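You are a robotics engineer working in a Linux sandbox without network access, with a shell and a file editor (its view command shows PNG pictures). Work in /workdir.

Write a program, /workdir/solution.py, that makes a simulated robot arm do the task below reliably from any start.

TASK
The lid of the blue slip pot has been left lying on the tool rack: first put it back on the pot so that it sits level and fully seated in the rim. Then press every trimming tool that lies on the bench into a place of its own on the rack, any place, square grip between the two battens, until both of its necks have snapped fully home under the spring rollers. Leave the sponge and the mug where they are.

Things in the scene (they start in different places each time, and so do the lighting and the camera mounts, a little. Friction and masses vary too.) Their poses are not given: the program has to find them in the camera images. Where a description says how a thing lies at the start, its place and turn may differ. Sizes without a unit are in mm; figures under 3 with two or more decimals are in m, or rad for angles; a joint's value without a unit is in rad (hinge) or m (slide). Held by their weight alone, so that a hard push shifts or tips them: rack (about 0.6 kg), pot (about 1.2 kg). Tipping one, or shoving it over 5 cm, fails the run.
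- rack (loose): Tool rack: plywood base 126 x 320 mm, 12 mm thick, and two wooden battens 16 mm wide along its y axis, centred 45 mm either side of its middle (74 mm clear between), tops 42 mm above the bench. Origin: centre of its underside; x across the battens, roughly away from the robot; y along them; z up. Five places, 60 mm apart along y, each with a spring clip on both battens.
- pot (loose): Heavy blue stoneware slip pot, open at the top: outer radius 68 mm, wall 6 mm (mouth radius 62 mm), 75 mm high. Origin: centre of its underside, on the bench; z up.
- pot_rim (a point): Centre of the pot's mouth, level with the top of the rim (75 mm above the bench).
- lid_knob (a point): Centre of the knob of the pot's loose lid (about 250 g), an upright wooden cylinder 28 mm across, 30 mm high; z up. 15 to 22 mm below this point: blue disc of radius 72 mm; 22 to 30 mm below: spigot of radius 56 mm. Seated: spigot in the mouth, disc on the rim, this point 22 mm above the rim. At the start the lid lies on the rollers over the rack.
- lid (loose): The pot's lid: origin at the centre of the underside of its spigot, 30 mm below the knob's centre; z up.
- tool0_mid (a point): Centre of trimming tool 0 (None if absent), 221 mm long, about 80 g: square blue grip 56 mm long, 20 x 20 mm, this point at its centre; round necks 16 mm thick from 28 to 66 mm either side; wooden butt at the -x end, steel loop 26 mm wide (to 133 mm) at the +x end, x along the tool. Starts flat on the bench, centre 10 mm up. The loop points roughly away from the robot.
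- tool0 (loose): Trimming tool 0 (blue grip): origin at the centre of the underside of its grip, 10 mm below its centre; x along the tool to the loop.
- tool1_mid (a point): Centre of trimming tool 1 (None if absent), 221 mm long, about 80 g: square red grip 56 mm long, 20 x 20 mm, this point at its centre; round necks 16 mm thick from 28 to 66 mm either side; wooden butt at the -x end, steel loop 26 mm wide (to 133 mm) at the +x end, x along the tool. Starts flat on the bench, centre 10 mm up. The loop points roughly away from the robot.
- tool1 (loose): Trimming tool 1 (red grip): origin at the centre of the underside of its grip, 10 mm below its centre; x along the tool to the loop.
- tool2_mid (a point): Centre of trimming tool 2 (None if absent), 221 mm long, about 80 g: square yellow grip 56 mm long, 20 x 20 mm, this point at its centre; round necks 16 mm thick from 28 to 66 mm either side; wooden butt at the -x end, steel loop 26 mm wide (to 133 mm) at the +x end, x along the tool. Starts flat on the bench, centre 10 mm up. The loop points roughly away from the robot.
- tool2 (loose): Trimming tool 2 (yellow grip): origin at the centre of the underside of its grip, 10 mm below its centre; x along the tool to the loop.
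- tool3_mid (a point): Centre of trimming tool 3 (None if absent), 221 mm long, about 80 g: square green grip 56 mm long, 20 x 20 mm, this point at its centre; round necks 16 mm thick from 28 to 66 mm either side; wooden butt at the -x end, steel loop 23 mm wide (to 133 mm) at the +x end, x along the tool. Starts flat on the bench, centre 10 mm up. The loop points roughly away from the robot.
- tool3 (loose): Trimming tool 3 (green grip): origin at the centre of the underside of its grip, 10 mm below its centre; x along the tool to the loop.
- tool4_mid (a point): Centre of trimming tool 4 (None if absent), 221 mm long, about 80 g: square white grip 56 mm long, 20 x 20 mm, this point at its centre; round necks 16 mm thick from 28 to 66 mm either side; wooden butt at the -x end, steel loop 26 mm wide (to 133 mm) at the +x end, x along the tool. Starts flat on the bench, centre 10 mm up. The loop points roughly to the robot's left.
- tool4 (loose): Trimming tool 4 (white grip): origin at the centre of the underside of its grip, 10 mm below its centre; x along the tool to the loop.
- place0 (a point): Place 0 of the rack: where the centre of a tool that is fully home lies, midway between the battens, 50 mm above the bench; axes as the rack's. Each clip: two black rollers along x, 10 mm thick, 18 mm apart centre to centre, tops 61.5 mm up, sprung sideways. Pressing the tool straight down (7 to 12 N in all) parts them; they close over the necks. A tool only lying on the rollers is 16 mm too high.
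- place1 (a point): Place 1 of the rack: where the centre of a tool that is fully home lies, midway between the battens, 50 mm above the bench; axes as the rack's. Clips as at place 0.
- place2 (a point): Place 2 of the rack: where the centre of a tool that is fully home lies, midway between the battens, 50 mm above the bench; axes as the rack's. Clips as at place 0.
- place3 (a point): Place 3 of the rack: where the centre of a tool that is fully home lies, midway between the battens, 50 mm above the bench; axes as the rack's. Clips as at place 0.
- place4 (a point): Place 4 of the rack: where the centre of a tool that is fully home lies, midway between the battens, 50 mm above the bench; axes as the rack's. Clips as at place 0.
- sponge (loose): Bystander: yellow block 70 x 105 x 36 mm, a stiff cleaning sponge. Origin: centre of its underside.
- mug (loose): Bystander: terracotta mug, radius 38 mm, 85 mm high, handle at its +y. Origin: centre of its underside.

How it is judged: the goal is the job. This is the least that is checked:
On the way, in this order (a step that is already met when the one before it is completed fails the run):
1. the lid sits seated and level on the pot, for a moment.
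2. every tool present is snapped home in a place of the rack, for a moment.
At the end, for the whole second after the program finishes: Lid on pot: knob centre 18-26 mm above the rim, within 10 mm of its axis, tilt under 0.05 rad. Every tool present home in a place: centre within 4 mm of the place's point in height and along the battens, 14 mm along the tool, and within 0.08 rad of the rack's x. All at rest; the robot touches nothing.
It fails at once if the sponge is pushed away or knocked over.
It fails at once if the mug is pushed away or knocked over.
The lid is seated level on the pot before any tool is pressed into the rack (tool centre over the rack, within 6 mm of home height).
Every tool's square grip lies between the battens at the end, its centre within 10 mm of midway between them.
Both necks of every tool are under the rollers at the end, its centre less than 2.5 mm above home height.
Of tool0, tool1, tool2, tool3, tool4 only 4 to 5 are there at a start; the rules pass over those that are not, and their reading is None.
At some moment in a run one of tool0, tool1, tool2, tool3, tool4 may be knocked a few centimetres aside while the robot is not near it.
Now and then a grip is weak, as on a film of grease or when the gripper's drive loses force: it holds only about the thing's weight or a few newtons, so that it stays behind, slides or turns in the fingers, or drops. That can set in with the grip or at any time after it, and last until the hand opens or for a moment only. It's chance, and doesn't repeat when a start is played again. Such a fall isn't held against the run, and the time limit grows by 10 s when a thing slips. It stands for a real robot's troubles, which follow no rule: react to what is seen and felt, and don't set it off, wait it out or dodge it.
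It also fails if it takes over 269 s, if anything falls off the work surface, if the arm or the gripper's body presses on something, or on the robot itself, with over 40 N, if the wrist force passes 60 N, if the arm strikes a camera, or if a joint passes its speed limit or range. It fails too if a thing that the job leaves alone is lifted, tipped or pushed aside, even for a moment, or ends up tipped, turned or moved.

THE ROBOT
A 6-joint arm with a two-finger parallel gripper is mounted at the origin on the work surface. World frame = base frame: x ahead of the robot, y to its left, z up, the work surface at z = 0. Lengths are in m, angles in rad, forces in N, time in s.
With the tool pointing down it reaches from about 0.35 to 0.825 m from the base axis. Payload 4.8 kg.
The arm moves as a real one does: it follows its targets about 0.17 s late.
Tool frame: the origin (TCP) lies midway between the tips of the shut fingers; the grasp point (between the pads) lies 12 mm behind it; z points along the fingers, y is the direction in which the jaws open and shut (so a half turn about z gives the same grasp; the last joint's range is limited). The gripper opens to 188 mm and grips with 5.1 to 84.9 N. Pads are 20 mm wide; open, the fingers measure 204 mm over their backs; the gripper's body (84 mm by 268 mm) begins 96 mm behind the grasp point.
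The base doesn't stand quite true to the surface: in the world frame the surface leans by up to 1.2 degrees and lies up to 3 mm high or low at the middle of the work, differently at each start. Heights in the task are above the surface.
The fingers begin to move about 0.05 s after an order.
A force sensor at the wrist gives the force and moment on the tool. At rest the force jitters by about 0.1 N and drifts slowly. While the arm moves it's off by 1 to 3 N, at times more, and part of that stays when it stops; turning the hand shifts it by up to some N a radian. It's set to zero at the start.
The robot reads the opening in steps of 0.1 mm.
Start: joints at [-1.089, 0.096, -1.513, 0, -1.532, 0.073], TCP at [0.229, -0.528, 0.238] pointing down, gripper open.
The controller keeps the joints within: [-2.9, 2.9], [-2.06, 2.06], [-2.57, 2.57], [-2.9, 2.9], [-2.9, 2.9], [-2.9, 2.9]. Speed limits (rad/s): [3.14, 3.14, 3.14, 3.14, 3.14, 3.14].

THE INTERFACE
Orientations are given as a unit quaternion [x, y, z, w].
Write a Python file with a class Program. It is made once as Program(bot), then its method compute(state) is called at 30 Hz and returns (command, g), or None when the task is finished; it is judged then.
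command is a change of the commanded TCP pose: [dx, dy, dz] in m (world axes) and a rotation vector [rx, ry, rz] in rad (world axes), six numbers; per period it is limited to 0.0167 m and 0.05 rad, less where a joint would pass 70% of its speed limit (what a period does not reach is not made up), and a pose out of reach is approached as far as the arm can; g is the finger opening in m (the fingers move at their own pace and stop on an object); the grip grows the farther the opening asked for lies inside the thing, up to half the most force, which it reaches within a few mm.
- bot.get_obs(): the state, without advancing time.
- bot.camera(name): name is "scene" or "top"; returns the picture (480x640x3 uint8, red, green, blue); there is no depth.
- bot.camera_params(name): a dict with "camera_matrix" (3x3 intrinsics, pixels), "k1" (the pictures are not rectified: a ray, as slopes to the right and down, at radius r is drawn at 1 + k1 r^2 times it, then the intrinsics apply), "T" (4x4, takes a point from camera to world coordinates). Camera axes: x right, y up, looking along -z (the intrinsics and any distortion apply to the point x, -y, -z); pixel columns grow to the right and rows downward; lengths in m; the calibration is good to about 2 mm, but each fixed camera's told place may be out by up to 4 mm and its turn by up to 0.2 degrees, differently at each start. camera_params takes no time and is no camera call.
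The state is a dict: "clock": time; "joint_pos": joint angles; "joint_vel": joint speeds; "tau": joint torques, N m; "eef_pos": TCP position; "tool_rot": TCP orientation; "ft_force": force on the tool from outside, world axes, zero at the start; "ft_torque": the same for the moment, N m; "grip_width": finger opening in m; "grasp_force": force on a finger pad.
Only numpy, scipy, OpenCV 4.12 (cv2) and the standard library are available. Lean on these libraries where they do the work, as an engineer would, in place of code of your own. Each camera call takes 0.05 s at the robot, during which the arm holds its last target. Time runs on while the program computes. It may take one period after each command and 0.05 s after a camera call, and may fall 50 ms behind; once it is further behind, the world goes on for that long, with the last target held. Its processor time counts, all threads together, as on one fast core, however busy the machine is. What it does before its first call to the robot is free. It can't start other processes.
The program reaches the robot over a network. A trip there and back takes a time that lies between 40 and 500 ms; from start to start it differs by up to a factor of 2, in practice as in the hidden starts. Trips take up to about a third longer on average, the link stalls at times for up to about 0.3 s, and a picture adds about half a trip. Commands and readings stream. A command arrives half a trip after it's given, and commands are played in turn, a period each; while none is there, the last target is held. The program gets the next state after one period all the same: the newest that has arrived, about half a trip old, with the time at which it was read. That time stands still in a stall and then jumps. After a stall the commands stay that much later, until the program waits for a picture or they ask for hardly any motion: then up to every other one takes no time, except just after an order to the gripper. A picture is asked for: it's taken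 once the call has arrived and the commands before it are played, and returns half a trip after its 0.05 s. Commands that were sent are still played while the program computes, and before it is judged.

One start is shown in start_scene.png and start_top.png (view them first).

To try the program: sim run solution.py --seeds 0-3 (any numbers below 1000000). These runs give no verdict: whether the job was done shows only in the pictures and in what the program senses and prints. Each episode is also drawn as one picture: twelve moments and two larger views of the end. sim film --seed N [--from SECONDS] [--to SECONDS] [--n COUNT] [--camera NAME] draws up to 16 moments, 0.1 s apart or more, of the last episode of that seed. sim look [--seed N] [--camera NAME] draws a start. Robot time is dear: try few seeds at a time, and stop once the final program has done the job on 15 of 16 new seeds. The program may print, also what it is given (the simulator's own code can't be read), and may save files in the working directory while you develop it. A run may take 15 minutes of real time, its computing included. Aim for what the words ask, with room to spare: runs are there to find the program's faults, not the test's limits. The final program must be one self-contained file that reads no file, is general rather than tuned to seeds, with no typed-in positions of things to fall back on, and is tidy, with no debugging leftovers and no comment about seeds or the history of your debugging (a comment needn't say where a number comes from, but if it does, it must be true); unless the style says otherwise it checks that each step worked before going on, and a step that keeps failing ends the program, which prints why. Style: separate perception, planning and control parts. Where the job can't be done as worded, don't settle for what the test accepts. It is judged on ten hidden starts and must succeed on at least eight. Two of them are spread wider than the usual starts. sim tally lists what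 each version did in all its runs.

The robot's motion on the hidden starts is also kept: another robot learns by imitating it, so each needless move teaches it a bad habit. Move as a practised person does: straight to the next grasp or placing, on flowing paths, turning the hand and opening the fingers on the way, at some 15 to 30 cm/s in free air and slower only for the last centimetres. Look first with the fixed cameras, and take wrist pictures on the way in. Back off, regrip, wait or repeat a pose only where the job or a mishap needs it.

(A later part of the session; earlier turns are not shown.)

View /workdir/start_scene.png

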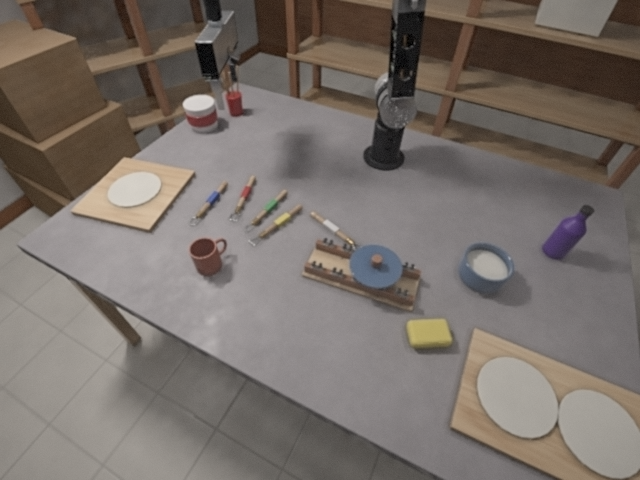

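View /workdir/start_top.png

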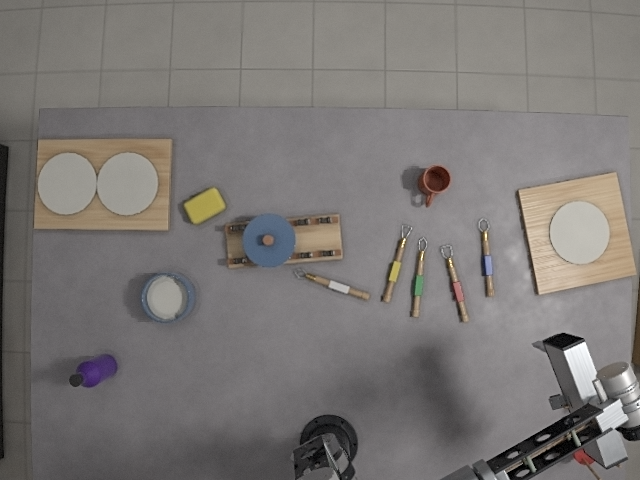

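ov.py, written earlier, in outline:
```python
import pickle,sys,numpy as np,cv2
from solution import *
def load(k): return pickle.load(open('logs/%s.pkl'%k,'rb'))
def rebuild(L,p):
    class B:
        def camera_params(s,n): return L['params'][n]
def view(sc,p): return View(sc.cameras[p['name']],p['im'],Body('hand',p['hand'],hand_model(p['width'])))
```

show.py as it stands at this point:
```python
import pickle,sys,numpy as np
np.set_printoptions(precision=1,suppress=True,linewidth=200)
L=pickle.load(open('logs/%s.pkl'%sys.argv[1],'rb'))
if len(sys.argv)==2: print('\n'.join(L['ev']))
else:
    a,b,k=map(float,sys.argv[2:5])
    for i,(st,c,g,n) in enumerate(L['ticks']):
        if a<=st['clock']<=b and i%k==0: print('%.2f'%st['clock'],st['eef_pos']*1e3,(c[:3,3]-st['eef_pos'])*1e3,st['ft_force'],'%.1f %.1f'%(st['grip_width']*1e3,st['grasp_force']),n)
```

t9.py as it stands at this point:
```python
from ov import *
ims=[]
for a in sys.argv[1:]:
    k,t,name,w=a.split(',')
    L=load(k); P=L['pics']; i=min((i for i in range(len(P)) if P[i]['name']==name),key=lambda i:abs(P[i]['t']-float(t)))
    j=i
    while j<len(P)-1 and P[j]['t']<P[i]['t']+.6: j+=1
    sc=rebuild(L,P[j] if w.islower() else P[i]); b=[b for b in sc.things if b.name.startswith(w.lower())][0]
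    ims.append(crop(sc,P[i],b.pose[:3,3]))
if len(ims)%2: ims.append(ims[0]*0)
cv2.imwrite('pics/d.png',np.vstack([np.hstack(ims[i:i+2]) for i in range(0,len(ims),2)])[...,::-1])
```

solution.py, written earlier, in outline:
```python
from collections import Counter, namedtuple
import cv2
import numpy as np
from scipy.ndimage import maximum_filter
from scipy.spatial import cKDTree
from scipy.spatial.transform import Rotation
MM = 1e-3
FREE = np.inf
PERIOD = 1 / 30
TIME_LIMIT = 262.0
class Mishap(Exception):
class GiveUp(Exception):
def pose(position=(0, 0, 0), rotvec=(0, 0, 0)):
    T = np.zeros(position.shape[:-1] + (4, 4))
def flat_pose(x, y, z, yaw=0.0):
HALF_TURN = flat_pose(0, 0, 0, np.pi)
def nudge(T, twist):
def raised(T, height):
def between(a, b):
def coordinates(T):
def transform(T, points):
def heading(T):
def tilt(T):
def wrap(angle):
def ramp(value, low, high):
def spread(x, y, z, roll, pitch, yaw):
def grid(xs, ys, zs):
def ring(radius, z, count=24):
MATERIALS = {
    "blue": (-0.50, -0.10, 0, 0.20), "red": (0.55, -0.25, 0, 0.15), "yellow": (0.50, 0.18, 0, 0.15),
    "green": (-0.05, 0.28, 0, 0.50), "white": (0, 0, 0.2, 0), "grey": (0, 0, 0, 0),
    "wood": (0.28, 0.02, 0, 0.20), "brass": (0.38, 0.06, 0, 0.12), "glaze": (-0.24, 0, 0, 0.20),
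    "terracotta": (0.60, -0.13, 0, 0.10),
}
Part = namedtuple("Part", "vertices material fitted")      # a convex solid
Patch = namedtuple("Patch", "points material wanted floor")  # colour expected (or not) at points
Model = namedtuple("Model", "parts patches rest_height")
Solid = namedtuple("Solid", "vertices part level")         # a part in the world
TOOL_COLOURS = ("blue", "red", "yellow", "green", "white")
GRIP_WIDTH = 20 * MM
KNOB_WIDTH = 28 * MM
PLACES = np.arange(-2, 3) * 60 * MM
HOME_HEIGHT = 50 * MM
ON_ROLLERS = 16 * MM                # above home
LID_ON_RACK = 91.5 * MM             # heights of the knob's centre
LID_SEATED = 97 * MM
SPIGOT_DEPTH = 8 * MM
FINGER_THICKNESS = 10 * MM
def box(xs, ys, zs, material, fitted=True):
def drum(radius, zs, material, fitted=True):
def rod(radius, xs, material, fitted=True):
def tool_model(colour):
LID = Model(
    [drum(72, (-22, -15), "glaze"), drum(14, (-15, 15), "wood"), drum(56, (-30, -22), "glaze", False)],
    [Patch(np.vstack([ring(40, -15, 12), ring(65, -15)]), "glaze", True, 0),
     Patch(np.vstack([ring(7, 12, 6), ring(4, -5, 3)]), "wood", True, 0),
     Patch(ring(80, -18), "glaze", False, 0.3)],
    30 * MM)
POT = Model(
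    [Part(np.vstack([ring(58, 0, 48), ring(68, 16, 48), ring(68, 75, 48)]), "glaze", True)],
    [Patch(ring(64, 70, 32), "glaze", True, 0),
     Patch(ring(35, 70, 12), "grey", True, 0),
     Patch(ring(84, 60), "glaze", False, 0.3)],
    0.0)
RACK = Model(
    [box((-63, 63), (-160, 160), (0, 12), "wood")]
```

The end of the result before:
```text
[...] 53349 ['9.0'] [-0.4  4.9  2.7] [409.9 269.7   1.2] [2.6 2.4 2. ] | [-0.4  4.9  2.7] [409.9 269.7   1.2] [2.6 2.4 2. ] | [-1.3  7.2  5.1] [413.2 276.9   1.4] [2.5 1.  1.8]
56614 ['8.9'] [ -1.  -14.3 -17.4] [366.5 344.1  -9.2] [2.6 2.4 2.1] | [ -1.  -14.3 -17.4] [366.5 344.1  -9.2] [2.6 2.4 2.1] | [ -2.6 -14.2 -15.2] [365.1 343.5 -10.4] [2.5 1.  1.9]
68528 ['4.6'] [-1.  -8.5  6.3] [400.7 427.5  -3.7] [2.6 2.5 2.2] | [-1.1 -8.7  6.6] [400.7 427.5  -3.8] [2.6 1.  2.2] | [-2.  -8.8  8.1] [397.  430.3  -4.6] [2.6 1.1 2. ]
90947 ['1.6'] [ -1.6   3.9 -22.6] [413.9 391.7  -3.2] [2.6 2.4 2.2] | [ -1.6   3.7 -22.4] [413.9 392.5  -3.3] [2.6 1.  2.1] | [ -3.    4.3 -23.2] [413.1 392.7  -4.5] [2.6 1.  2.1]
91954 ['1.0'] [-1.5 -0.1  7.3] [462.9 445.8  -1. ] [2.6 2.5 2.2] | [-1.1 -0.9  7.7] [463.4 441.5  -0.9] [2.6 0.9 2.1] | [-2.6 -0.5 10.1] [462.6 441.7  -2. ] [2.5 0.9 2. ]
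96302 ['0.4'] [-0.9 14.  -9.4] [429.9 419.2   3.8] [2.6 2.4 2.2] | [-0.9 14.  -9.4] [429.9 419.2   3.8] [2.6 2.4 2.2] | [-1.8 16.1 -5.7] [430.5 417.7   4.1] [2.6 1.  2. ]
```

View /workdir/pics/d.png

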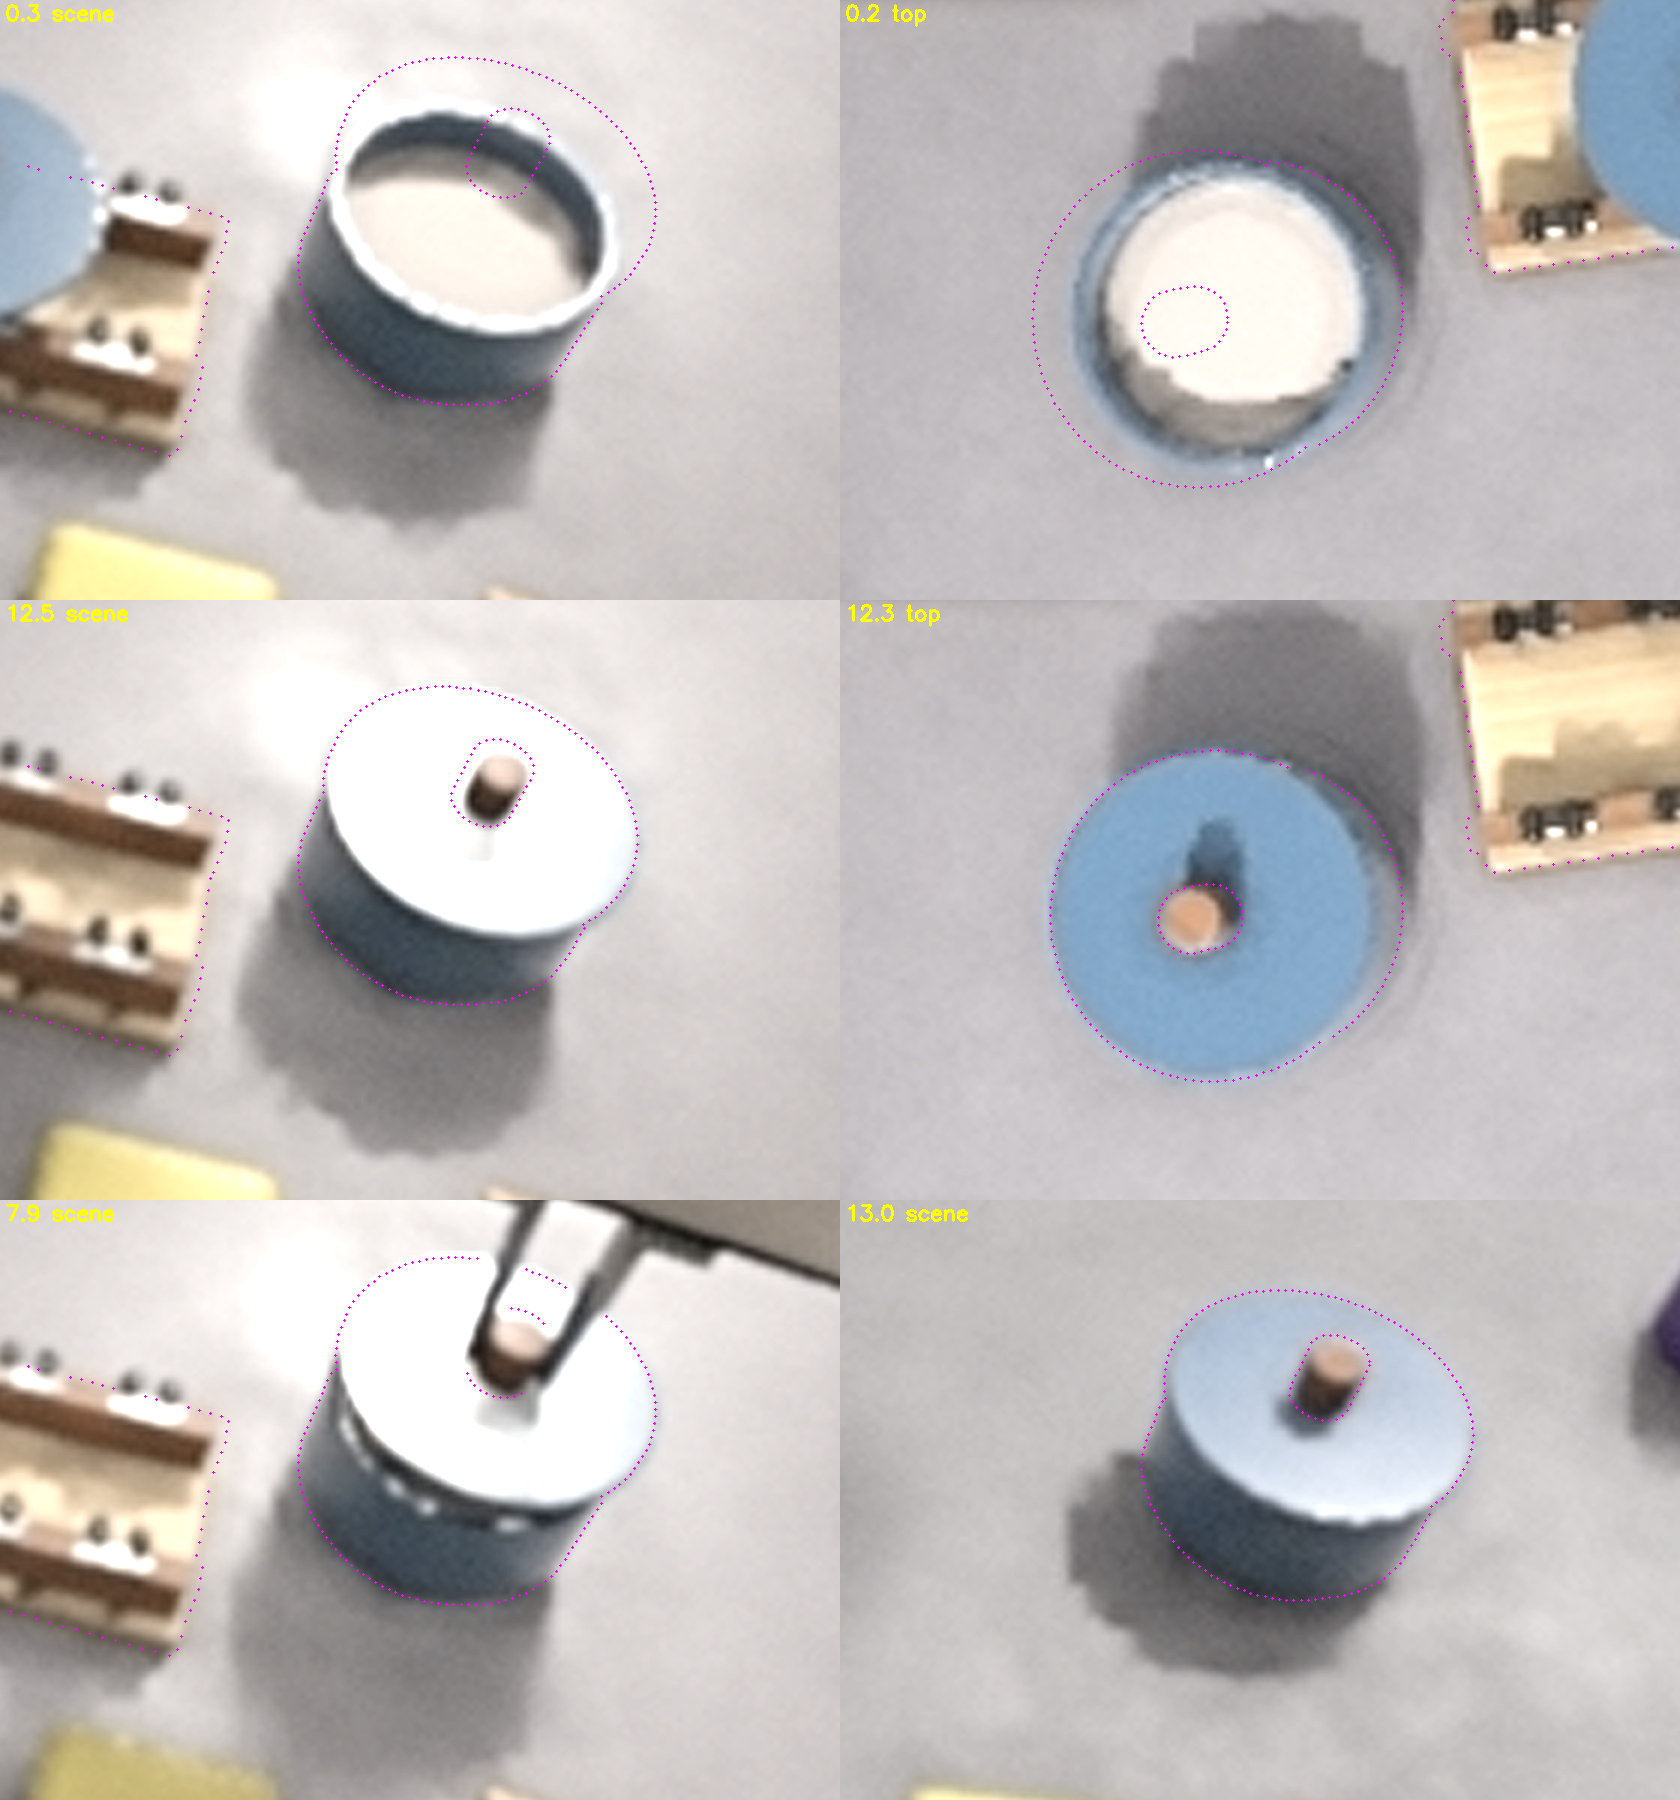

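```bash
cd /workdir && cat > t11.py <<'EOF'
from ov import *
import solution as S, glob
np.set_printoptions(precision=1,suppress=True,linewidth=200)
def disc(L,mode):
    class B:
        def camera_params(s,n): return L['params'][n]
    sc=Scene(B()); fit=sc.fit
    def f(body,views,*a,**k):
        if body is sc.pot and mode=='top': views=views[:1]
        return fit(body,views,*a,**k)
    sc.fit=f
    ol=View.outline
    def o(self,body,others):
        r=ol(self,body,others)
        if body is sc.pot and self.camera.name=='scene' and mode in('low','sides'):
            m=r[0][:,2]<0.07
            if mode=='sides': m&=r[0][:,2]>0.018
            r=[x[m] for x in r]
        return r
    View.outline=o
    sc.discover(view(sc,L['pics'][0]),view(sc,L['pics'][1])); View.outline=ol
    return sc
for f in sorted(glob.glob('logs/[0-9]*.pkl')):
    k=f[5:10]; L=load(k); T=L['ticks']
    g=[st for st,c,o,n in T if n.startswith('seat_lid')]
    z0=g[0]['eef_pos'][2]
    i=[i for i,t in enumerate(T) if t[3].startswith('seat_lid/recoil')][0]
    z1=T[i][0]['eef_pos'][2]
    row=[]
    for m in('all','top','low','sides'):
        sc=disc(L,m); row.append(np.r_[(z1-z0)-(sc.seat()[2,3]-sc.lid.pose[2,3]),(sc.seat()-sc.lid.pose)[:2,3],sc.bench.pose[2,3]]*1e3)
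    print(k,[e.split()[3] for e in L['ev'] if 'feel' in e][:1],*row)
EOF
python3 t11.py; python3 show.py 27035 | sed -n 12,75p
```

View /workdir/pics/film_36_101.png

```text
5.28 arch  [] ->   (22 ms)
7.44 fit lid ['scene'] -> 0.98 [ 0.1  0.   0.1 -0.1 12.4 -0. ] (7 ms)
7.44 fit lid ['scene'] -> 0.97 [ 0.   0.   0.2  0.   1.6 -0. ] (12 ms)
7.44 check_held lid ['scene'] -> True [ 0.   0.   0.2  0.   1.6 -0. ] (23 ms)
9.81 feel -> -0.5 F [-0.9 -0.1 -0.6] off [ 0.9  0.1 -0.5 -0.3 -0.8  0.6]
10.14 fit blue tool ['top'] -> 0.89 [-0.3 -0.1  0.1 -0.9 -0.4  1.2] (20 ms)
10.14 track blue tool ['top'] -> True [0. 0. 0. 0. 0. 0.] (20 ms)
10.14 fit red tool ['top'] -> 0.91 [ 0.2  0.2  0.1 -0.6  0.2  2.9] (15 ms)
10.14 track red tool ['top'] -> True [ 0.  0. -0.  0.  0. -0.] (20 ms)
10.14 fit yellow tool ['top'] -> 0.97 [-0.4  0.3 -0.2 -0.6 -0.7 -2.2] (15 ms)
10.14 track yellow tool ['top'] -> True [0. 0. 0. 0. 0. 0.] (19 ms)
10.14 fit green tool ['top'] -> 0.91 [-0.4  0.3 -0.  -0.1 -0.1  0.1] (16 ms)
10.14 track green tool ['top'] -> True [-0. -0.  0. -0.  0. -0.] (20 ms)
10.14 fit white tool ['top'] -> 0.99 [-0.   0.1 -0.   0.4  0.1  0.8] (15 ms)
10.14 track white tool ['top'] -> True [ 0.  0.  0. -0.  0.  0.] (20 ms)
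10.33 next_thing  [] ->   (26 ms)
10.33 arch  [] ->   (7 ms)
12.56 fit white tool ['scene'] -> 0.63 [ 0.6 -2.   0.   0.1  0.1 13.7] (19 ms)
12.56 fit white tool ['scene'] -> 0.31 [16.6 -0.5  0.1 -0.  -0.2 -5.5] (16 ms)
12.56 track white tool ['scene'] -> False [ 0.  0.  0. -0.  0.  0.] (56 ms)
12.79 arch  [] ->   (4 ms)
15.37 fit rack ['top'] -> 0.79 [ 0.1 -0.5 -0.2  0.8  0.2 -0.9] (19 ms)
15.37 track_rack  ['top'] ->   (23 ms)
15.37 fit white tool ['top', 'scene'] -> 0.9 [ 1.6  0.6  0.3  0.9 35.1 10.3] (47 ms)
15.37 relocate white tool ['top', 'scene'] -> True [ 0.1  0.1 -0.1  0.3 -0.  -1. ] (131 ms)
15.37 fit lid ['top', 'scene'] -> 0.96 [ 1.1 -0.9 -0.7  3.6 -8.   0.1] (40 ms)
15.37 inspect lid ['top', 'scene'] -> True [ 1.1 -0.9 -0.7  3.6 -8.   0.1] (40 ms)
15.37 fit blue tool ['top'] -> 0.89 [-0.3 -0.   0.2 -0.9 -0.4 -0.3] (23 ms)
15.37 track blue tool ['top'] -> True [-0.  0. -0.  0.  0.  0.] (23 ms)
15.37 fit red tool ['top'] -> 0.87 [ 0.3  0.2  0.1 -0.6  0.1  3.5] (15 ms)
15.37 track red tool ['top'] -> True [-0.  0. -0. -0.  0. -0.] (19 ms)
15.37 fit yellow tool ['top'] -> 0.99 [-0.2  0.4  0.1 -0.8 -0.2 -0.5] (16 ms)
15.37 track yellow tool ['top'] -> True [-0.  0.  0. -0.  0. -0.] (20 ms)
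15.37 fit green tool ['top'] -> 0.92 [-0.5  0.2 -0.  -0.1 -0.1 -1.6] (15 ms)
15.37 track green tool ['top'] -> True [ 0.  0.  0.  0.  0. -0.] (15 ms)
15.37 next_thing  [] ->   (19 ms)
15.37 arch  [] ->   (3 ms)
17.16 fit yellow tool ['scene'] -> 0.72 [ 1.2  1.  -0.2 -0.1 -1.1  5.5] (19 ms)
17.16 track yellow tool ['scene'] -> True [-0.  0.  0. -0.  0. -0.] (19 ms)
18.23 fit rack ['top'] -> 0.86 [ 0.3 -0.1 -0.2  0.7  0.1  0.2] (20 ms)
18.23 track_rack  ['top'] ->   (25 ms)
18.34 arch  [] ->   (12 ms)
18.98 next_thing  [] ->   (13 ms)
18.98 arch  [] ->   (4 ms)
19.87 fit yellow tool ['scene'] -> 0.63 [ -1.6   1.6  -0.2  -0.1  -0.9 -12.7] (19 ms)
19.87 track yellow tool ['scene'] -> True [ 0.  0.  0. -0.  0. -0.] (23 ms)
20.84 fit rack ['top'] -> 0.82 [ 0.  -0.3 -0.1  0.8  0.  -0.5] (15 ms)
20.84 track_rack  ['top'] ->   (19 ms)
20.93 arch  [] ->   (11 ms)
23.77 feel -> 17.0 F [-2.3  0.6 13.7] off [ 0.5 -2.4 17.  -0.9  2.2 -2.9]
24.09 fit blue tool ['top'] -> 0.91 [-0.2 -0.   0.2 -1.  -0.4  0.7] (19 ms)
24.09 track blue tool ['top'] -> True [ 0.  0.  0. -0.  0.  0.] (23 ms)
24.09 fit red tool ['top'] -> 0.89 [ 0.3  0.3  0.1 -0.5  0.1  3.8] (22 ms)
24.09 track red tool ['top'] -> True [ 0.  0.  0. -0.  0. -0.] (26 ms)
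24.09 fit green tool ['top'] -> 0.87 [-0.3  0.3  0.  -0.2 -0.   0.8] (23 ms)
24.09 track green tool ['top'] -> True [ 0.  0. -0.  0.  0.  0.] (23 ms)
24.09 fit white tool ['top'] -> 0.91 [-0.3  0.2  0.   0.1 -0.3 -4.3] (19 ms)
24.09 track white tool ['top'] -> True [-0.  0.  0. -0.  0.  0.] (23 ms)
24.32 arch  [] ->   (5 ms)
26.53 fit rack ['top'] -> 0.8 [-0.2  0.1 -0.1  0.4  0.3  0. ] (15 ms)
26.53 track_rack  ['top'] ->   (19 ms)
26.53 fit yellow tool ['top', 'scene'] -> 0.93 [  1.3  -0.7  -4.   -0.7 -16.9  50. ] (39 ms)
26.53 relocate yellow tool ['top', 'scene'] -> True [ -0.5   2.4  -1.3  -2.5 -36.7  10.5] (90 ms)
26.53 fit lid ['top', 'scene'] -> 0.95 [  1.1  -1.   -0.1  -5.3 -12.9  -0. ] (33 ms)
Traceback (most recent call last):
  File "/workdir/t11.py", line 26, in <module>
    z0=g[0]['eef_pos'][2]
       ~^^^
IndexError: list index out of range
```

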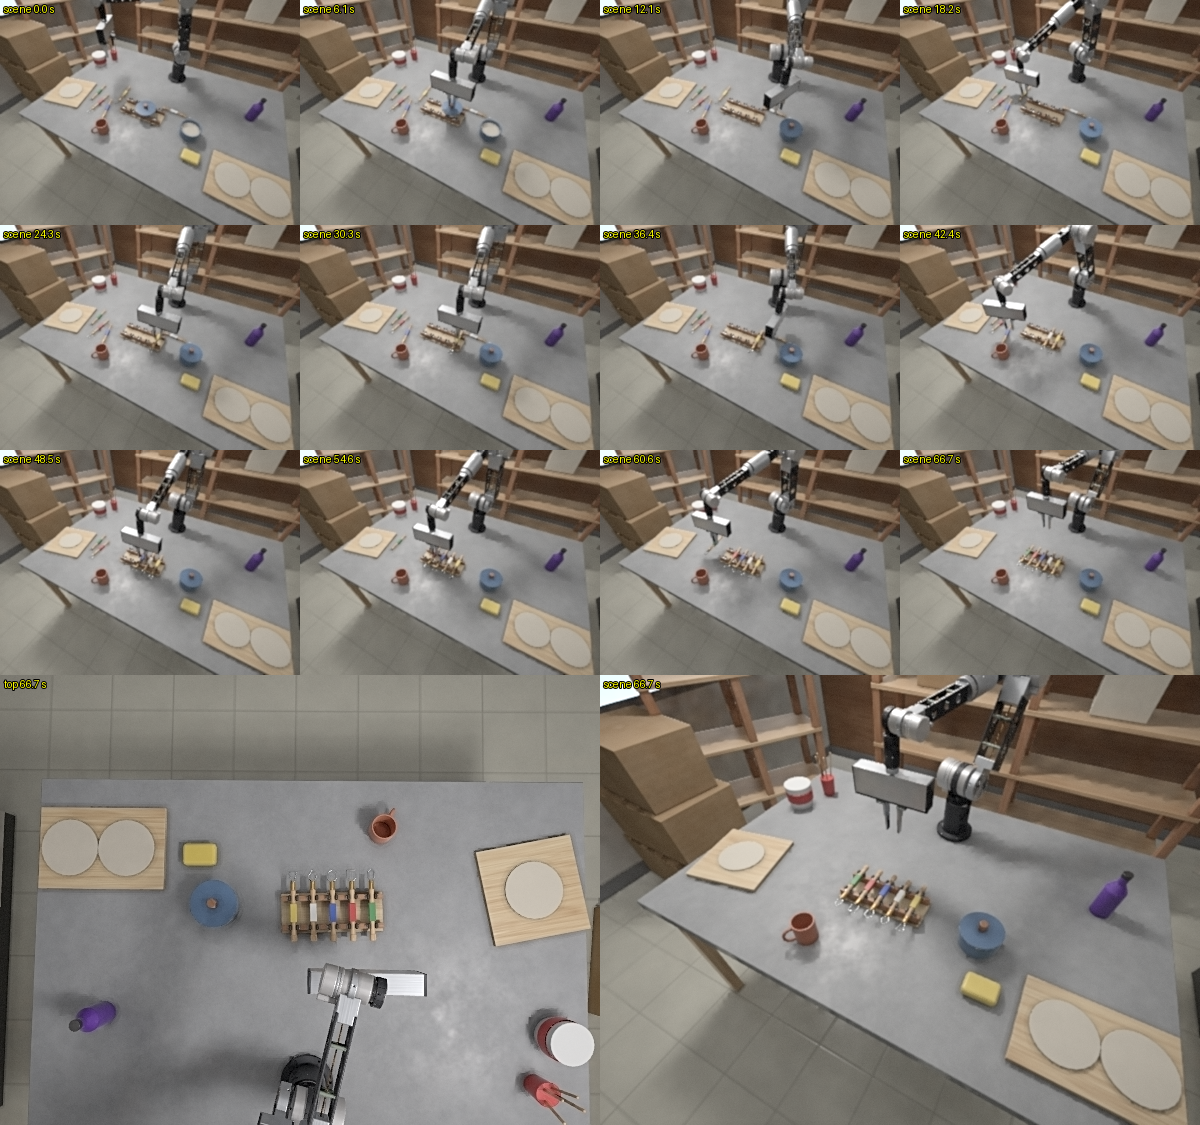

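```bash
cd /workdir && python3 show.py 27035 20.7 24.3 2; python3 show.py 27035 | grep -E "feel|inspect"; python3 t9.py 27035,12.5,scene,WHITE 27035,24.0,top,RACK 27035,26.5,top,RACK 27035,26.5,scene,RACK; python3 - <<'EOF'
from ov import *
L=load('06117'); print(sorted(set(t[3].split('/')[0] for t in L['ticks'])))
EOF
```

View /workdir/pics/d.png

```text
20.97 [ 413.6 -300.     4.9] [0.3 0.1 0.4] [-1.  -0.4 -0.7] 19.7 42.4 press/travel/follow
21.03 [ 413.5 -300.     4.8] [0.3 0.1 4.1] [-1.  -0.4 -0.7] 19.7 42.4 press/travel/follow
21.10 [ 413.5 -300.     4.8] [ 0.3  0.1 12.2] [-1.  -0.3 -0.7] 19.7 42.4 press/travel/follow
21.18 [ 413.6 -300.     4.9] [ 0.6  1.  23.3] [-1.  -0.2 -0.6] 19.7 42.4 press/travel/follow
21.23 [ 413.6 -300.     4.9] [ 1.6  4.5 35.1] [-0.8 -0.5 -0.9] 19.7 42.4 press/travel/follow
21.31 [ 411.2 -298.5    6. ] [ 6.3 10.5 45.8] [-1.3 -0.8 -4.2] 19.7 42.4 press/travel/follow
21.37 [ 408.6 -296.8   11.1] [12.6 20.9 52.4] [-1.5 -0.2 -4. ] 19.7 42.4 press/travel/follow
21.44 [ 408.9 -295.2   23. ] [17.  34.7 51.6] [-0.8 -0.5 -4.7] 19.7 42.4 press/travel/follow
21.51 [ 413.1 -293.5   34.8] [18.  50.1 47.9] [-2.2 -0.5 -2.7] 19.7 42.4 press/travel/follow
21.56 [ 416.9 -290.    43.5] [19.5 64.  42.9] [-1.6 -1.2 -2.2] 19.7 42.4 press/travel/follow
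21.63 [ 420.3 -278.7   56.2] [21.5 70.  30.9] [-0.3 -2.4 -2.1] 19.7 42.4 press/travel/follow
21.71 [ 425.4 -263.6   68. ] [21.7 72.3 19. ] [-0.5 -0.1 -1.9] 19.7 42.4 press/travel/follow
21.77 [ 431.1 -248.2   76.7] [21.3 74.3 10.4] [-0.8  0.8 -0.5] 19.7 42.4 press/travel/follow
21.84 [ 438.4 -232.4   83.5] [19.4 75.9  3.5] [-0.6  0.7 -0. ] 19.7 42.4 press/travel/follow
21.90 [ 443.8 -217.5   86.5] [19.3 78.4  0.6] [0.1 0.8 0.5] 19.7 42.4 press/travel/follow
21.98 [ 449.5 -197.7   87.6] [18.9 76.  -0.6] [ 0.3  0.6 -2. ] 19.7 42.4 press/travel/follow
22.04 [ 454.7 -180.1   88.1] [19.  75.8 -1. ] [-0.8 -0.7 -1.8] 19.7 42.4 press/travel/follow
22.09 [ 458.7 -166.9   88.3] [20.3 80.  -1.2] [-0.7  0.7 -1.2] 19.7 42.4 press/travel/follow
22.18 [ 465.3 -144.9   88.3] [19.  75.3 -1.3] [-1.3  0.2 -1.8] 19.7 42.4 press/travel/follow
22.23 [ 469.9 -129.5   88.3] [19.8 77.3 -1.3] [-0.6  1.  -2.8] 19.7 42.4 press/travel/follow
22.31 [ 474.9 -109.6   88.3] [20.1 74.8 -1.3] [-0.1  0.4 -2. ] 19.7 42.4 press/travel/follow
22.38 [479.  -91.9  88. ] [21.3 74.5 -0.9] [-0.3 -1.3 -2.7] 19.7 42.4 press/travel/follow
22.43 [482.5 -78.8  87.9] [23.1 78.7 -0.8] [-2.  -1.2 -1.5] 19.7 42.4 press/travel/follow
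22.51 [489. -57.  88.] [21.7 73.3 -0.9] [-1.   0.1 -1.5] 19.7 42.4 press/travel/follow
22.57 [494.2 -39.7  88. ] [20.8 70.  -1.1] [-0.6 -0.3 -2. ] 19.7 42.4 press/travel/follow
22.63 [498.7 -24.5  88.1] [19.2 64.7 -2.4] [ 0.2 -1.3 -2.1] 19.7 42.4 press/travel/follow
22.70 [504.   -7.3  88.1] [15.7 52.8 -6.9] [-0.1 -0.3 -1.7] 19.7 42.4 press/travel/follow
22.77 [509.4  11.1  88.1] [ 10.8  36.3 -13.9] [-0.7 -0.4 -2.3] 19.7 42.4 press/travel/follow
22.83 [512.9  24.2  87.9] [  7.4  23.5 -19.6] [ 0.5  0.8 -1.4] 19.7 42.4 press/travel/follow
22.90 [515.2  37.8  86.5] [  5.1   9.9 -21. ] [ 0.6  0.1 -0.8] 19.7 42.4 press/travel/follow
22.98 [517.7  44.5  82.2] [  2.6   3.2 -17.1] [-0.1 -0.7 -0.9] 19.7 42.4 press/travel/follow
23.04 [518.9  47.6  76.8] [  1.4   0.1 -11.8] [-1.4  0.6 -3.4] 19.7 42.4 press/fd/feel_down
23.09 [520.6  49.   74. ] [-0.3 -1.3 -9. ] [-0.4 -0.1 -3. ] 19.7 42.4 press/fd/feel_down
23.17 [522.   48.7  70.8] [-1.7 -1.  -6.1] [-1.1 -0.7 -2.8] 19.7 42.4 press/fd/feel_down
23.23 [521.7  48.3  68.5] [-1.4 -0.6 -5.5] [-1.1 -0.4 -3. ] 19.7 42.4 press/fd/feel_down
23.30 [521.4  47.7  67.2] [-1.1  0.  -5.8] [-1.  -0.3 -2.8] 19.7 42.4 press/fd/feel_down
23.36 [521.2  47.1  66.5] [-0.9  0.6 -6.1] [-0.6 -0.4 -2.3] 19.7 42.4 press/fd/feel_down
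23.43 [521.1  46.3  65.4] [-0.7  1.4 -6. ] [-0.6 -0.2 -2. ] 19.7 42.4 press/fd/feel_down
23.50 [520.9  45.6  63.9] [-0.5  2.1 -5.8] [-0.8 -0.  -2.5] 19.7 42.4 press/fd/feel_down
23.57 [520.8  44.8  62.7] [-0.4  2.9 -5.9] [-1.4  0.2  1.9] 19.7 42.4 press/fd/feel_down
23.62 [520.8  44.7  62.7] [-0.4  3.  -6.3] [-1.3  0.   5.8] 19.7 42.4 press/fd/feel_down
23.70 [520.7  45.3  62.3] [-0.3  2.4 -6.4] [-1.5  0.1  9.5] 19.7 42.4 press/fd/feel_down
23.77 [520.7  45.4  62. ] [0. 0. 1.] [-2.3  0.6 13.7] 19.7 42.5 press/ease_off/recoil
23.83 [520.7  45.5  61.7] [-0.  -0.1  1.3] [-3.8  0.9 16. ] 19.7 42.5 press/ease_off/recoil/wait
23.91 [521.4  46.5  60.3] [-0.7 -1.2  2.8] [-1.1  2.7  4.9] 19.7 42.4 press/release/wait_open/wait_until
24.23 [516.5  44.3  58.9] [4.1 1.1 4.1] [-1.3  0.4 -1.1] 37.4 0.0 brake
24.28 [517.9  44.6  59.6] [2.8 0.8 3.5] [-1.  -0.2 -1.1] 37.9 0.0 brake
9.81 feel -> -0.5 F [-0.9 -0.1 -0.6] off [ 0.9  0.1 -0.5 -0.3 -0.8  0.6]
15.37 inspect lid ['top', 'scene'] -> True [ 1.1 -0.9 -0.7  3.6 -8.   0.1] (40 ms)
23.77 feel -> 17.0 F [-2.3  0.6 13.7] off [ 0.5 -2.4 17.  -0.9  2.2 -2.9]
26.53 inspect lid ['top', 'scene'] -> True [  1.1  -1.   -0.1  -5.3 -12.9  -0. ] (33 ms)
30.95 feel -> -0.7 F [-2.9  0.4 15.1] off [-2.  -0.4 -0.7 -1.6  7.1  0.5]
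35.84 feel -> None F [ 0.1 -0.4 -1.6] off [-0.2  2.1  2.7 -1.   5.4  0.6]
36.06 inspect yellow tool ['top', 'scene'] -> True [-0.8  0.5  1.6 -0.5  1.8  9. ] (49 ms)
40.16 feel -> 1.2 F [-4.9  3.5 15.9] off [-3.   0.2  1.2 -0.2  9.3  1.2]
43.67 inspect white tool ['top', 'scene'] -> True [  2.6  -0.3   0.3   0.2 -43.    6. ] (48 ms)
47.88 feel -> -2.4 F [-4.1  4.7 13.5] off [-2.8  0.2 -2.4 -0.4  8.7  1.1]
51.45 inspect blue tool ['top', 'scene'] -> True [  0.6  -0.7   0.7  -0.5 -17.1   3.6] (39 ms)
55.29 feel -> -2.0 F [-5.   5.1 15. ] off [-2.8 -0.1 -2.  -0.3  8.8  0.8]
59.01 inspect red tool ['top', 'scene'] -> True [ 0.1 -0.7 -0.1 -1.   8.8  0.2] (51 ms)
62.85 feel -> -1.4 F [-7.2  5.5 14.8] off [-2.5  0.1 -1.4 -0.7  7.4  1. ]
65.01 inspect lid ['top', 'scene'] -> True [  1.   -1.   -1.1   3.9 -15.8  -0. ] (55 ms)
65.01 inspect blue tool ['top', 'scene'] -> True [  0.8  -0.5   0.7  -0.6 -26.1   4. ] (68 ms)
65.01 inspect red tool ['top', 'scene'] -> True [  0.3  -0.9  -0.1  -1.1 -15.    1.4] (67 ms)
65.01 inspect yellow tool ['top', 'scene'] -> True [ -1.2   0.1  -0.7  -0.2 -29.9   6.1] (67 ms)
65.01 inspect green tool ['top', 'scene'] -> True [  0.5  -1.    0.3  -1.1 -27.8   2.9] (67 ms)
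65.01 inspect white tool ['top', 'scene'] -> True [  2.2  -0.3   0.5   0.  -52.9   5.1] (67 ms)
['', 'arrive', 'brake', 'job', 'survey', 'travel']
```

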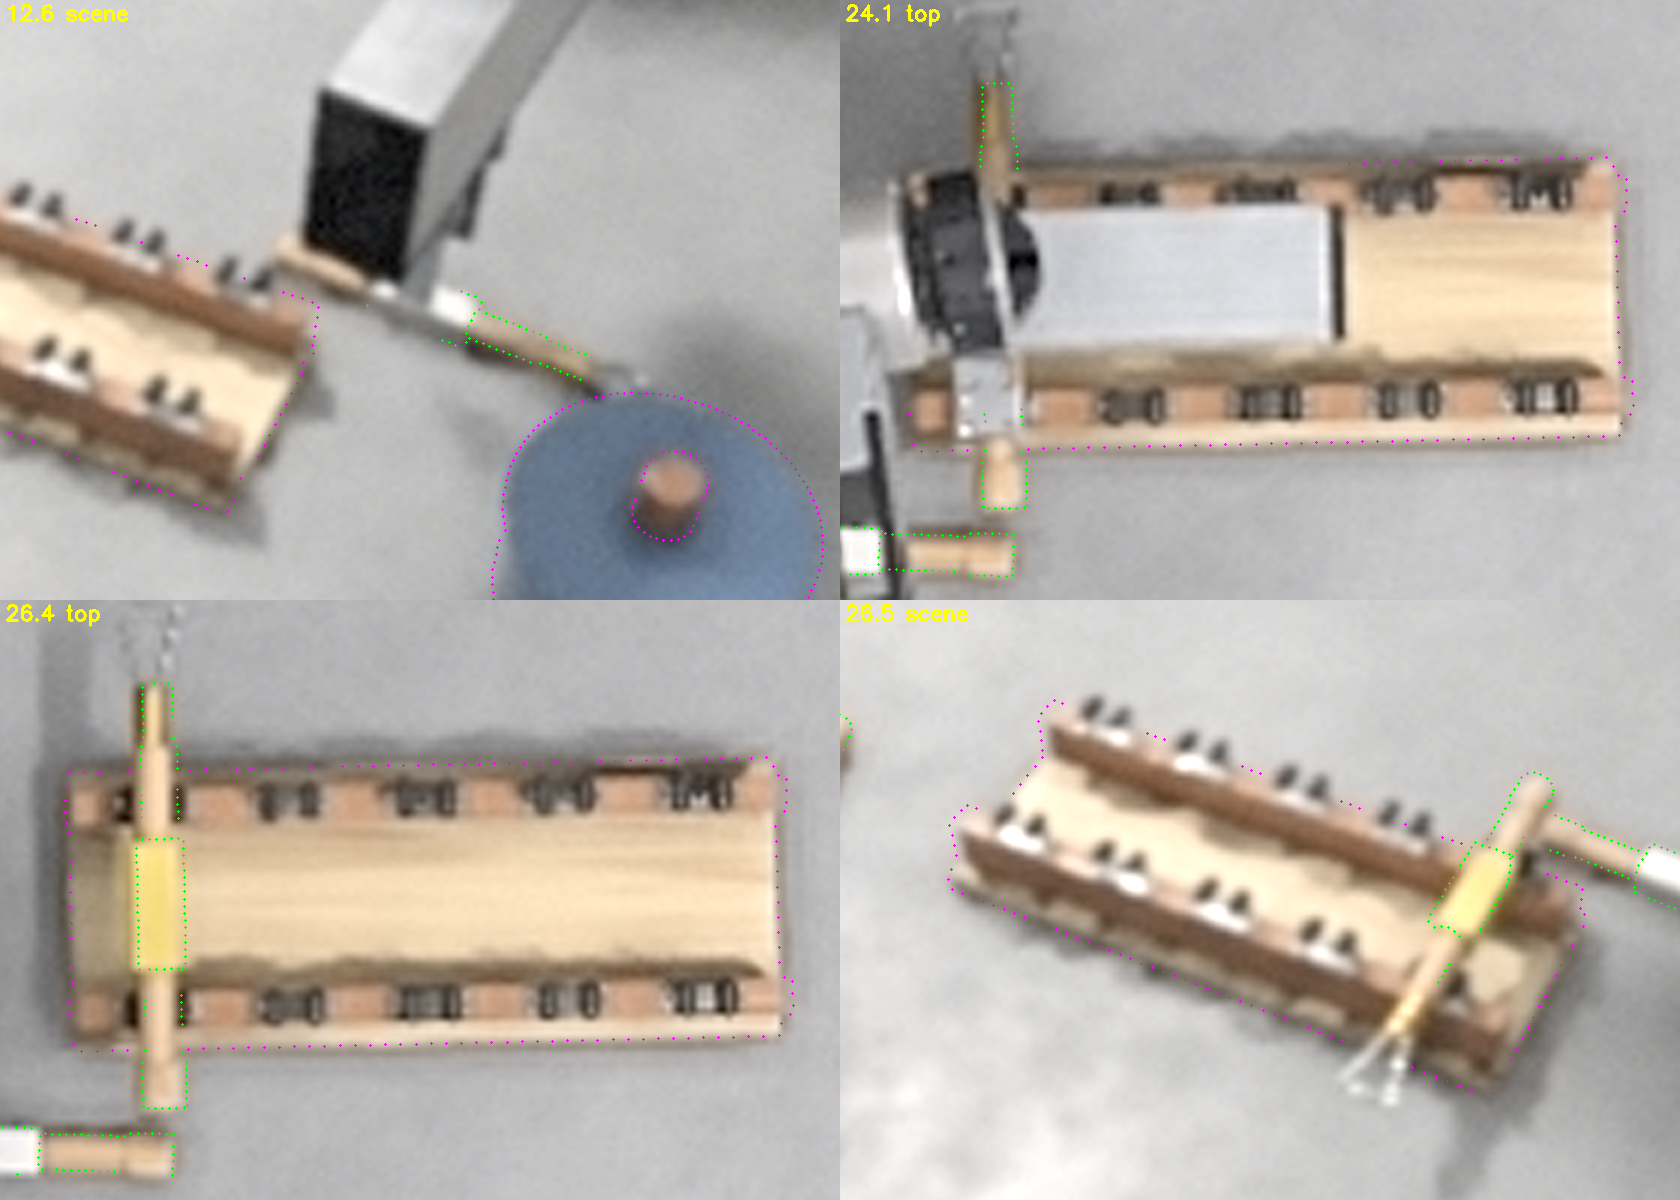

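```bash
cd /workdir && sed -i "s/if n.startswith('seat_lid')\]/if 'seat_lid' in n]/; s/if t\[3\].startswith('seat_lid\/recoil')/if 'seat_lid\/recoil' in t[3] or 'seat_lid\/ease' in t[3] or 'seat_lid\/release' in t[3]/" t11.py && python3 t11.py; cat > t12.py <<'EOF'
from ov import *
import glob,sys
np.set_printoptions(precision=1,suppress=True,linewidth=220)
for k in sys.argv[1:] or [f[5:10] for f in sorted(glob.glob('logs/[0-9]*.pkl'))]:
    T=load(k)['ticks']
    ins=[('press' in t[3] and 'feel' in t[3]) for t in T]
    for i in range(1,len(T)):
        if ins[i] and not ins[i-1]:
            j=i
            while ins[j]: j+=1
            c=T[i][1]
            y=[(t[0]['eef_pos']-c[:3,3])@c[:3,1]*1e3 for t in T[i:j:3]][:10]
            z=[(t[0]['eef_pos']-c[:3,3])[2]*1e3+20 for t in T[i:j:3]][:10]
            n=next((m for m in range(len(z)) if z[m]<17),-1)
            print(k,'%.1f'%T[i][0]['clock'],'at contact %.1f'%y[n],n,np.array(y),'from %.0f'%((T[i-30][0]['eef_pos']-c[:3,3])@c[:3,1]*1e3))
EOF
python3 t12.py
```

```text
06117 ['0.4'] [  0.1   7.3 290.8   0.4] [ -0.    7.1 291.3   0.6] [  0.2   7.3 291.    0.5] [ -0.1   7.2 290.9   0.5]
20728 ['4.3'] [  3.8 -97.5 229.3  -1.8] [  1.8 -98.  230.3  -1.5] [  2.2 -97.8 228.9  -1.7] [  1.2 -98.2 228.8  -1.7]
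21021 ['9.4'] [   9.6 -220.3  244.5   -0.9] [   9.2 -220.4  244.8   -0.9] [   8.6 -220.4  244.6   -0.8] [   9.3 -220.4  244.9   -0.9]
21594 ['0.5'] [  0.5 -63.9 256.8  -0.7] [  0.4 -64.  258.3  -0.6] [  0.4 -64.  257.   -0.7] [ -0.1 -64.2 256.6  -0.7]
27035 ['-0.5'] [ -0.7  16.4 332.5  -1.5] [ -1.   16.  332.6  -1.4] [ -0.7  16.2 332.8  -1.4] [ -1.   16.  332.6  -1.3]
45333 ['-0.9'] [   0.5 -172.6  258.8   -0.5] [   2.8 -173.5  262.4   -0.8] [   1.4 -173.   258.8   -0.7] [   2.  -174.5  263.4   -0.8]
51515 ['8.5'] [   8.5 -118.3  267.6   -1.9] [   8.8 -118.   268.5   -1.8] [   8.6 -118.3  268.    -1.9] [   8.3 -118.2  267.6   -1.8]
53349 ['9.0'] [   9.7 -268.2  261.    -0.4] [  10.4 -268.6  262.5   -0.3] [  10.2 -268.2  261.1   -0.5] [   8.9 -268.4  261.    -0.3]
56614 ['8.9'] [   8.  -329.7  291.1   -1. ] [   2.4 -329.7  290.2   -0.6] [   7.5 -329.7  291.3   -1. ] [   2.6 -329.8  290.4   -0.6]
68528 ['4.6'] [   4.5 -286.9  464.7   -1. ] [   3.5 -287.   464.8   -0.8] [   3.8 -287.   464.6   -0.9] [   3.1 -287.1  464.5   -0.9]
90947 ['1.6'] [   1.5 -117.7  414.8   -1.6] [   0.1 -117.9  415.3   -1.4] [   1.3 -117.6  414.6   -1.7] [  -0.2 -118.   414.3   -1.5]
91954 ['1.0'] [  0.5 -98.2 477.9  -1.5] [ -0.5 -98.6 478.9  -1.1] [  0.6 -98.3 478.   -1.5] [ -0.8 -98.8 477.8  -1.4]
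96302 ['0.4'] [  -0.1 -162.2  426.5   -0.9] [  -0.9 -162.5  428.1   -0.7] [  -0.2 -162.1  426.5   -0.9] [  -1.5 -162.5  426.4   -0.8]
06117 23.6 at contact 1.4 7 [3.  4.5 4.9 5.2 4.7 4.2 4.2 1.4 0.7 0.6] from -20
06117 31.5 at contact 0.3 9 [-24.9 -10.5  -3.8  -1.6  -1.6  -0.1   0.    0.2   0.2   0.3] from -251
06117 39.4 at contact 0.4 5 [-0.7  0.6  0.6  0.5  0.5  0.4  0.5  0.4  0.4  0.4] from -221
06117 46.8 at contact 0.0 6 [-11.7  -5.2  -2.6  -1.3  -0.7  -0.3   0.    0.3   0.6   0.5] from -254
21021 30.3 at contact -1.3 5 [-2.6 -0.5 -0.3 -0.6 -0.9 -1.3 -1.4 -0.9 -0.9 -0.9] from -224
21021 43.5 at contact -0.9 4 [-0.1  0.3 -0.2 -0.6 -0.9 -1.1 -1.1 -1.1 -1.1 -1.1] from -231
21021 58.5 at contact -1.4 -1 [-0.1  3.   2.   0.5 -0.8 -1.4] from -26
21021 71.1 at contact -0.0 5 [-0.5  0.3  0.1 -0.1 -0.1 -0.  -0.1 -0.3 -0.3 -0.3] from -216
21594 16.2 at contact -0.1 7 [ 0.4  3.3  3.8  4.3  4.3  3.4  1.9 -0.1 -0.1  0. ] from -173
21594 26.8 at contact 0.5 6 [-2.4  0.2  0.2  0.6  0.6  0.6  0.5  0.2  0.2  0.2] from -239
21594 35.1 at contact 0.1 6 [-6.1 -2.2 -0.8 -0.3 -0.   0.1  0.1  0.2  0.2  0.2] from -249
21594 43.5 at contact 0.1 5 [-6.  -2.1 -0.8 -0.2 -0.   0.1  0.1  0.2  0.2  0.2] from -247
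27035 23.0 at contact -2.4 -1 [-1.6  1.2  0.7 -0.1 -1.1 -2.1 -3.2 -2.4] from -234
27035 38.5 at contact 0.9 6 [ 2.   0.5 -0.  -0.1 -0.2 -0.1  0.9  2.7  2.2  1.7] from 105
27035 46.0 at contact 0.5 7 [-4.7 -0.4  0.4  0.4  0.4  0.5  0.5  0.5  0.7  0.8] from -237
27035 53.5 at contact -0.4 6 [-2.5 -0.6 -0.4 -0.5 -0.5 -0.4 -0.4 -0.4 -0.1  0. ] from -244
27035 61.1 at contact -0.4 6 [-3.5 -1.  -0.7 -0.6 -0.6 -0.5 -0.4 -0.4 -0.1  0.4] from -248
45333 15.7 at contact 0.3 6 [-8.2 -2.4  0.2  1.1  1.4  0.9  0.3 -0.3 -0.4 -0.4] from -232
45333 23.1 at contact 0.1 5 [-3.7 -1.6 -0.8 -0.3 -0.   0.1 -0.1 -0.2 -0.3 -0.3] from -237
45333 30.9 at contact 0.3 5 [-3.3 -1.1 -0.4  0.   0.2  0.3 -0.1 -0.2 -0.2 -0.1] from -236
45333 39.1 at contact -0.0 7 [-23.4  -8.7  -2.1  -0.3  -0.1   0.1   0.1  -0.   -0.2  -0.2] from -285
51515 30.7 at contact 1.6 5 [3.3 4.  4.1 3.9 3.1 1.6 1.2 1.  1.  1. ] from -96
51515 51.5 at contact 1.2 6 [-3.  -1.1 -0.2  0.3  0.8  0.9  1.2  1.2  1.1  0.9] from -89
51515 59.3 at contact 0.5 5 [-4.8 -1.5 -0.3  0.3  0.5  0.5  0.8  1.   0.9  0.8] from -229
51515 67.7 at contact 0.3 6 [-5.3 -2.3 -1.4 -0.8 -0.4 -0.1  0.3  0.9  1.   0.9] from -243
53349 30.4 at contact 1.3 6 [ 5.3  3.7  3.1  3.5  3.9  2.7  1.3  0.3  0.1 -0. ] from -92
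53349 44.6 at contact 1.2 6 [-0.4  1.7  1.8  1.7  1.7  1.4  1.2  0.8  0.8  0.7] from -175
53349 51.7 at contact -9.7 -1 [-9.7] from -220
53349 60.3 at contact 1.3 5 [1.4 2.4 1.3 1.5 1.5 1.3 1.1 1.  1.  0.9] from -21
53349 68.0 at contact 1.1 6 [0.  1.2 1.1 1.1 1.1 1.2 1.1 0.7 0.6 0.6] from -203
56614 29.9 at contact 1.3 9 [-36.  -15.2  -3.   -2.   -1.8  -2.7  -4.3  -2.8  -1.1   1.3] from -234
56614 46.2 at contact 1.8 7 [-7.2 -4.5 -2.8 -1.5 -0.3  0.9  1.   1.8  1.8  1.8] from -96
56614 62.7 at contact 1.5 6 [-2.3  1.9  2.2  1.5  0.4 -0.3  1.5  2.4  1.9  2. ] from -21
56614 70.4 at contact -1.9 -1 [-9.  -2.   0.3  0.4  0.4 -1.1 -2.3 -3.4 -2.7 -1.9] from -228
68528 18.3 at contact 1.5 6 [5.7 4.  2.5 1.7 1.3 0.9 1.5 3.9 2.8 2.7] from 29
68528 25.6 at contact 1.2 6 [-0.7 -0.   0.2  0.2  0.3  0.7  1.2  1.4  1.2  1.2] from -133
68528 32.6 at contact 0.8 5 [-0.1  0.   0.   0.7  0.7  0.8  1.   1.   1.   1. ] from -176
68528 39.7 at contact 1.2 7 [-9.6 -2.6 -0.6 -0.4 -0.2 -0.   0.5  1.2  1.   1. ] from -239
90947 16.5 at contact 0.2 8 [1.3 1.  1.  1.3 1.1 0.9 0.8 0.7 0.2 0.1] from 8
90947 30.6 at contact -0.1 7 [-5.1 -1.6 -0.7 -0.4 -0.3 -0.3 -0.2 -0.1  0.2  0.2] from -232
90947 38.4 at contact -0.1 6 [-6.8 -3.8 -0.9 -0.6 -0.4 -0.1 -0.1 -0.  -0.1 -0.1] from -242
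90947 45.5 at contact -0.3 6 [-5.4 -2.1 -1.2 -0.8 -0.6 -0.4 -0.3 -0.   0.1  0.1] from -235
90947 53.1 at contact -0.3 6 [-4.9 -1.8 -1.  -0.8 -0.6 -0.5 -0.3 -0.1  0.2  0.2] from -229
91954 25.5 at contact 1.0 5 [-0.5  0.3  0.5  0.7  0.9  1.   0.7 -0.3 -0.3 -0.3] from -214
91954 38.8 at contact -1.9 6 [-0.5 -1.6 -1.8 -2.4 -2.7 -2.7 -1.9 -1.1 -0.1 -0.2] from 141
91954 53.3 at contact 0.3 5 [-1.3 -1.1 -0.7 -0.2  0.1  0.3  0.3  0.2  0.2  0.2] from -202
91954 60.3 at contact 0.0 7 [-8.3 -1.2  1.   0.4  0.1  0.1  0.2  0.  -0.1 -0.1] from -69
96302 23.2 at contact 0.3 5 [-3.6 -1.4 -0.4  0.1  0.3  0.3 -0.3 -0.7 -0.7 -0.5] from -221
96302 29.9 at contact -0.2 -1 [-7.7 -2.5 -0.7 -0.5 -0.2 -0.2 -0.2] from -239
96302 38.1 at contact -0.2 7 [ 1.6  1.3  0.8  0.4  0.2  0.  -0.  -0.2 -0.4 -0.5] from -0
96302 45.0 at contact -0.6 -1 [-19.2  -6.7  -2.4  -1.2  -0.9  -0.8  -0.8  -0.6  -0.6] from -252
96302 63.9 at contact -0.4 6 [-4.9 -1.5 -0.7 -0.6 -0.6 -0.5 -0.4 -0.3 -0.3 -0.3] from -232
```

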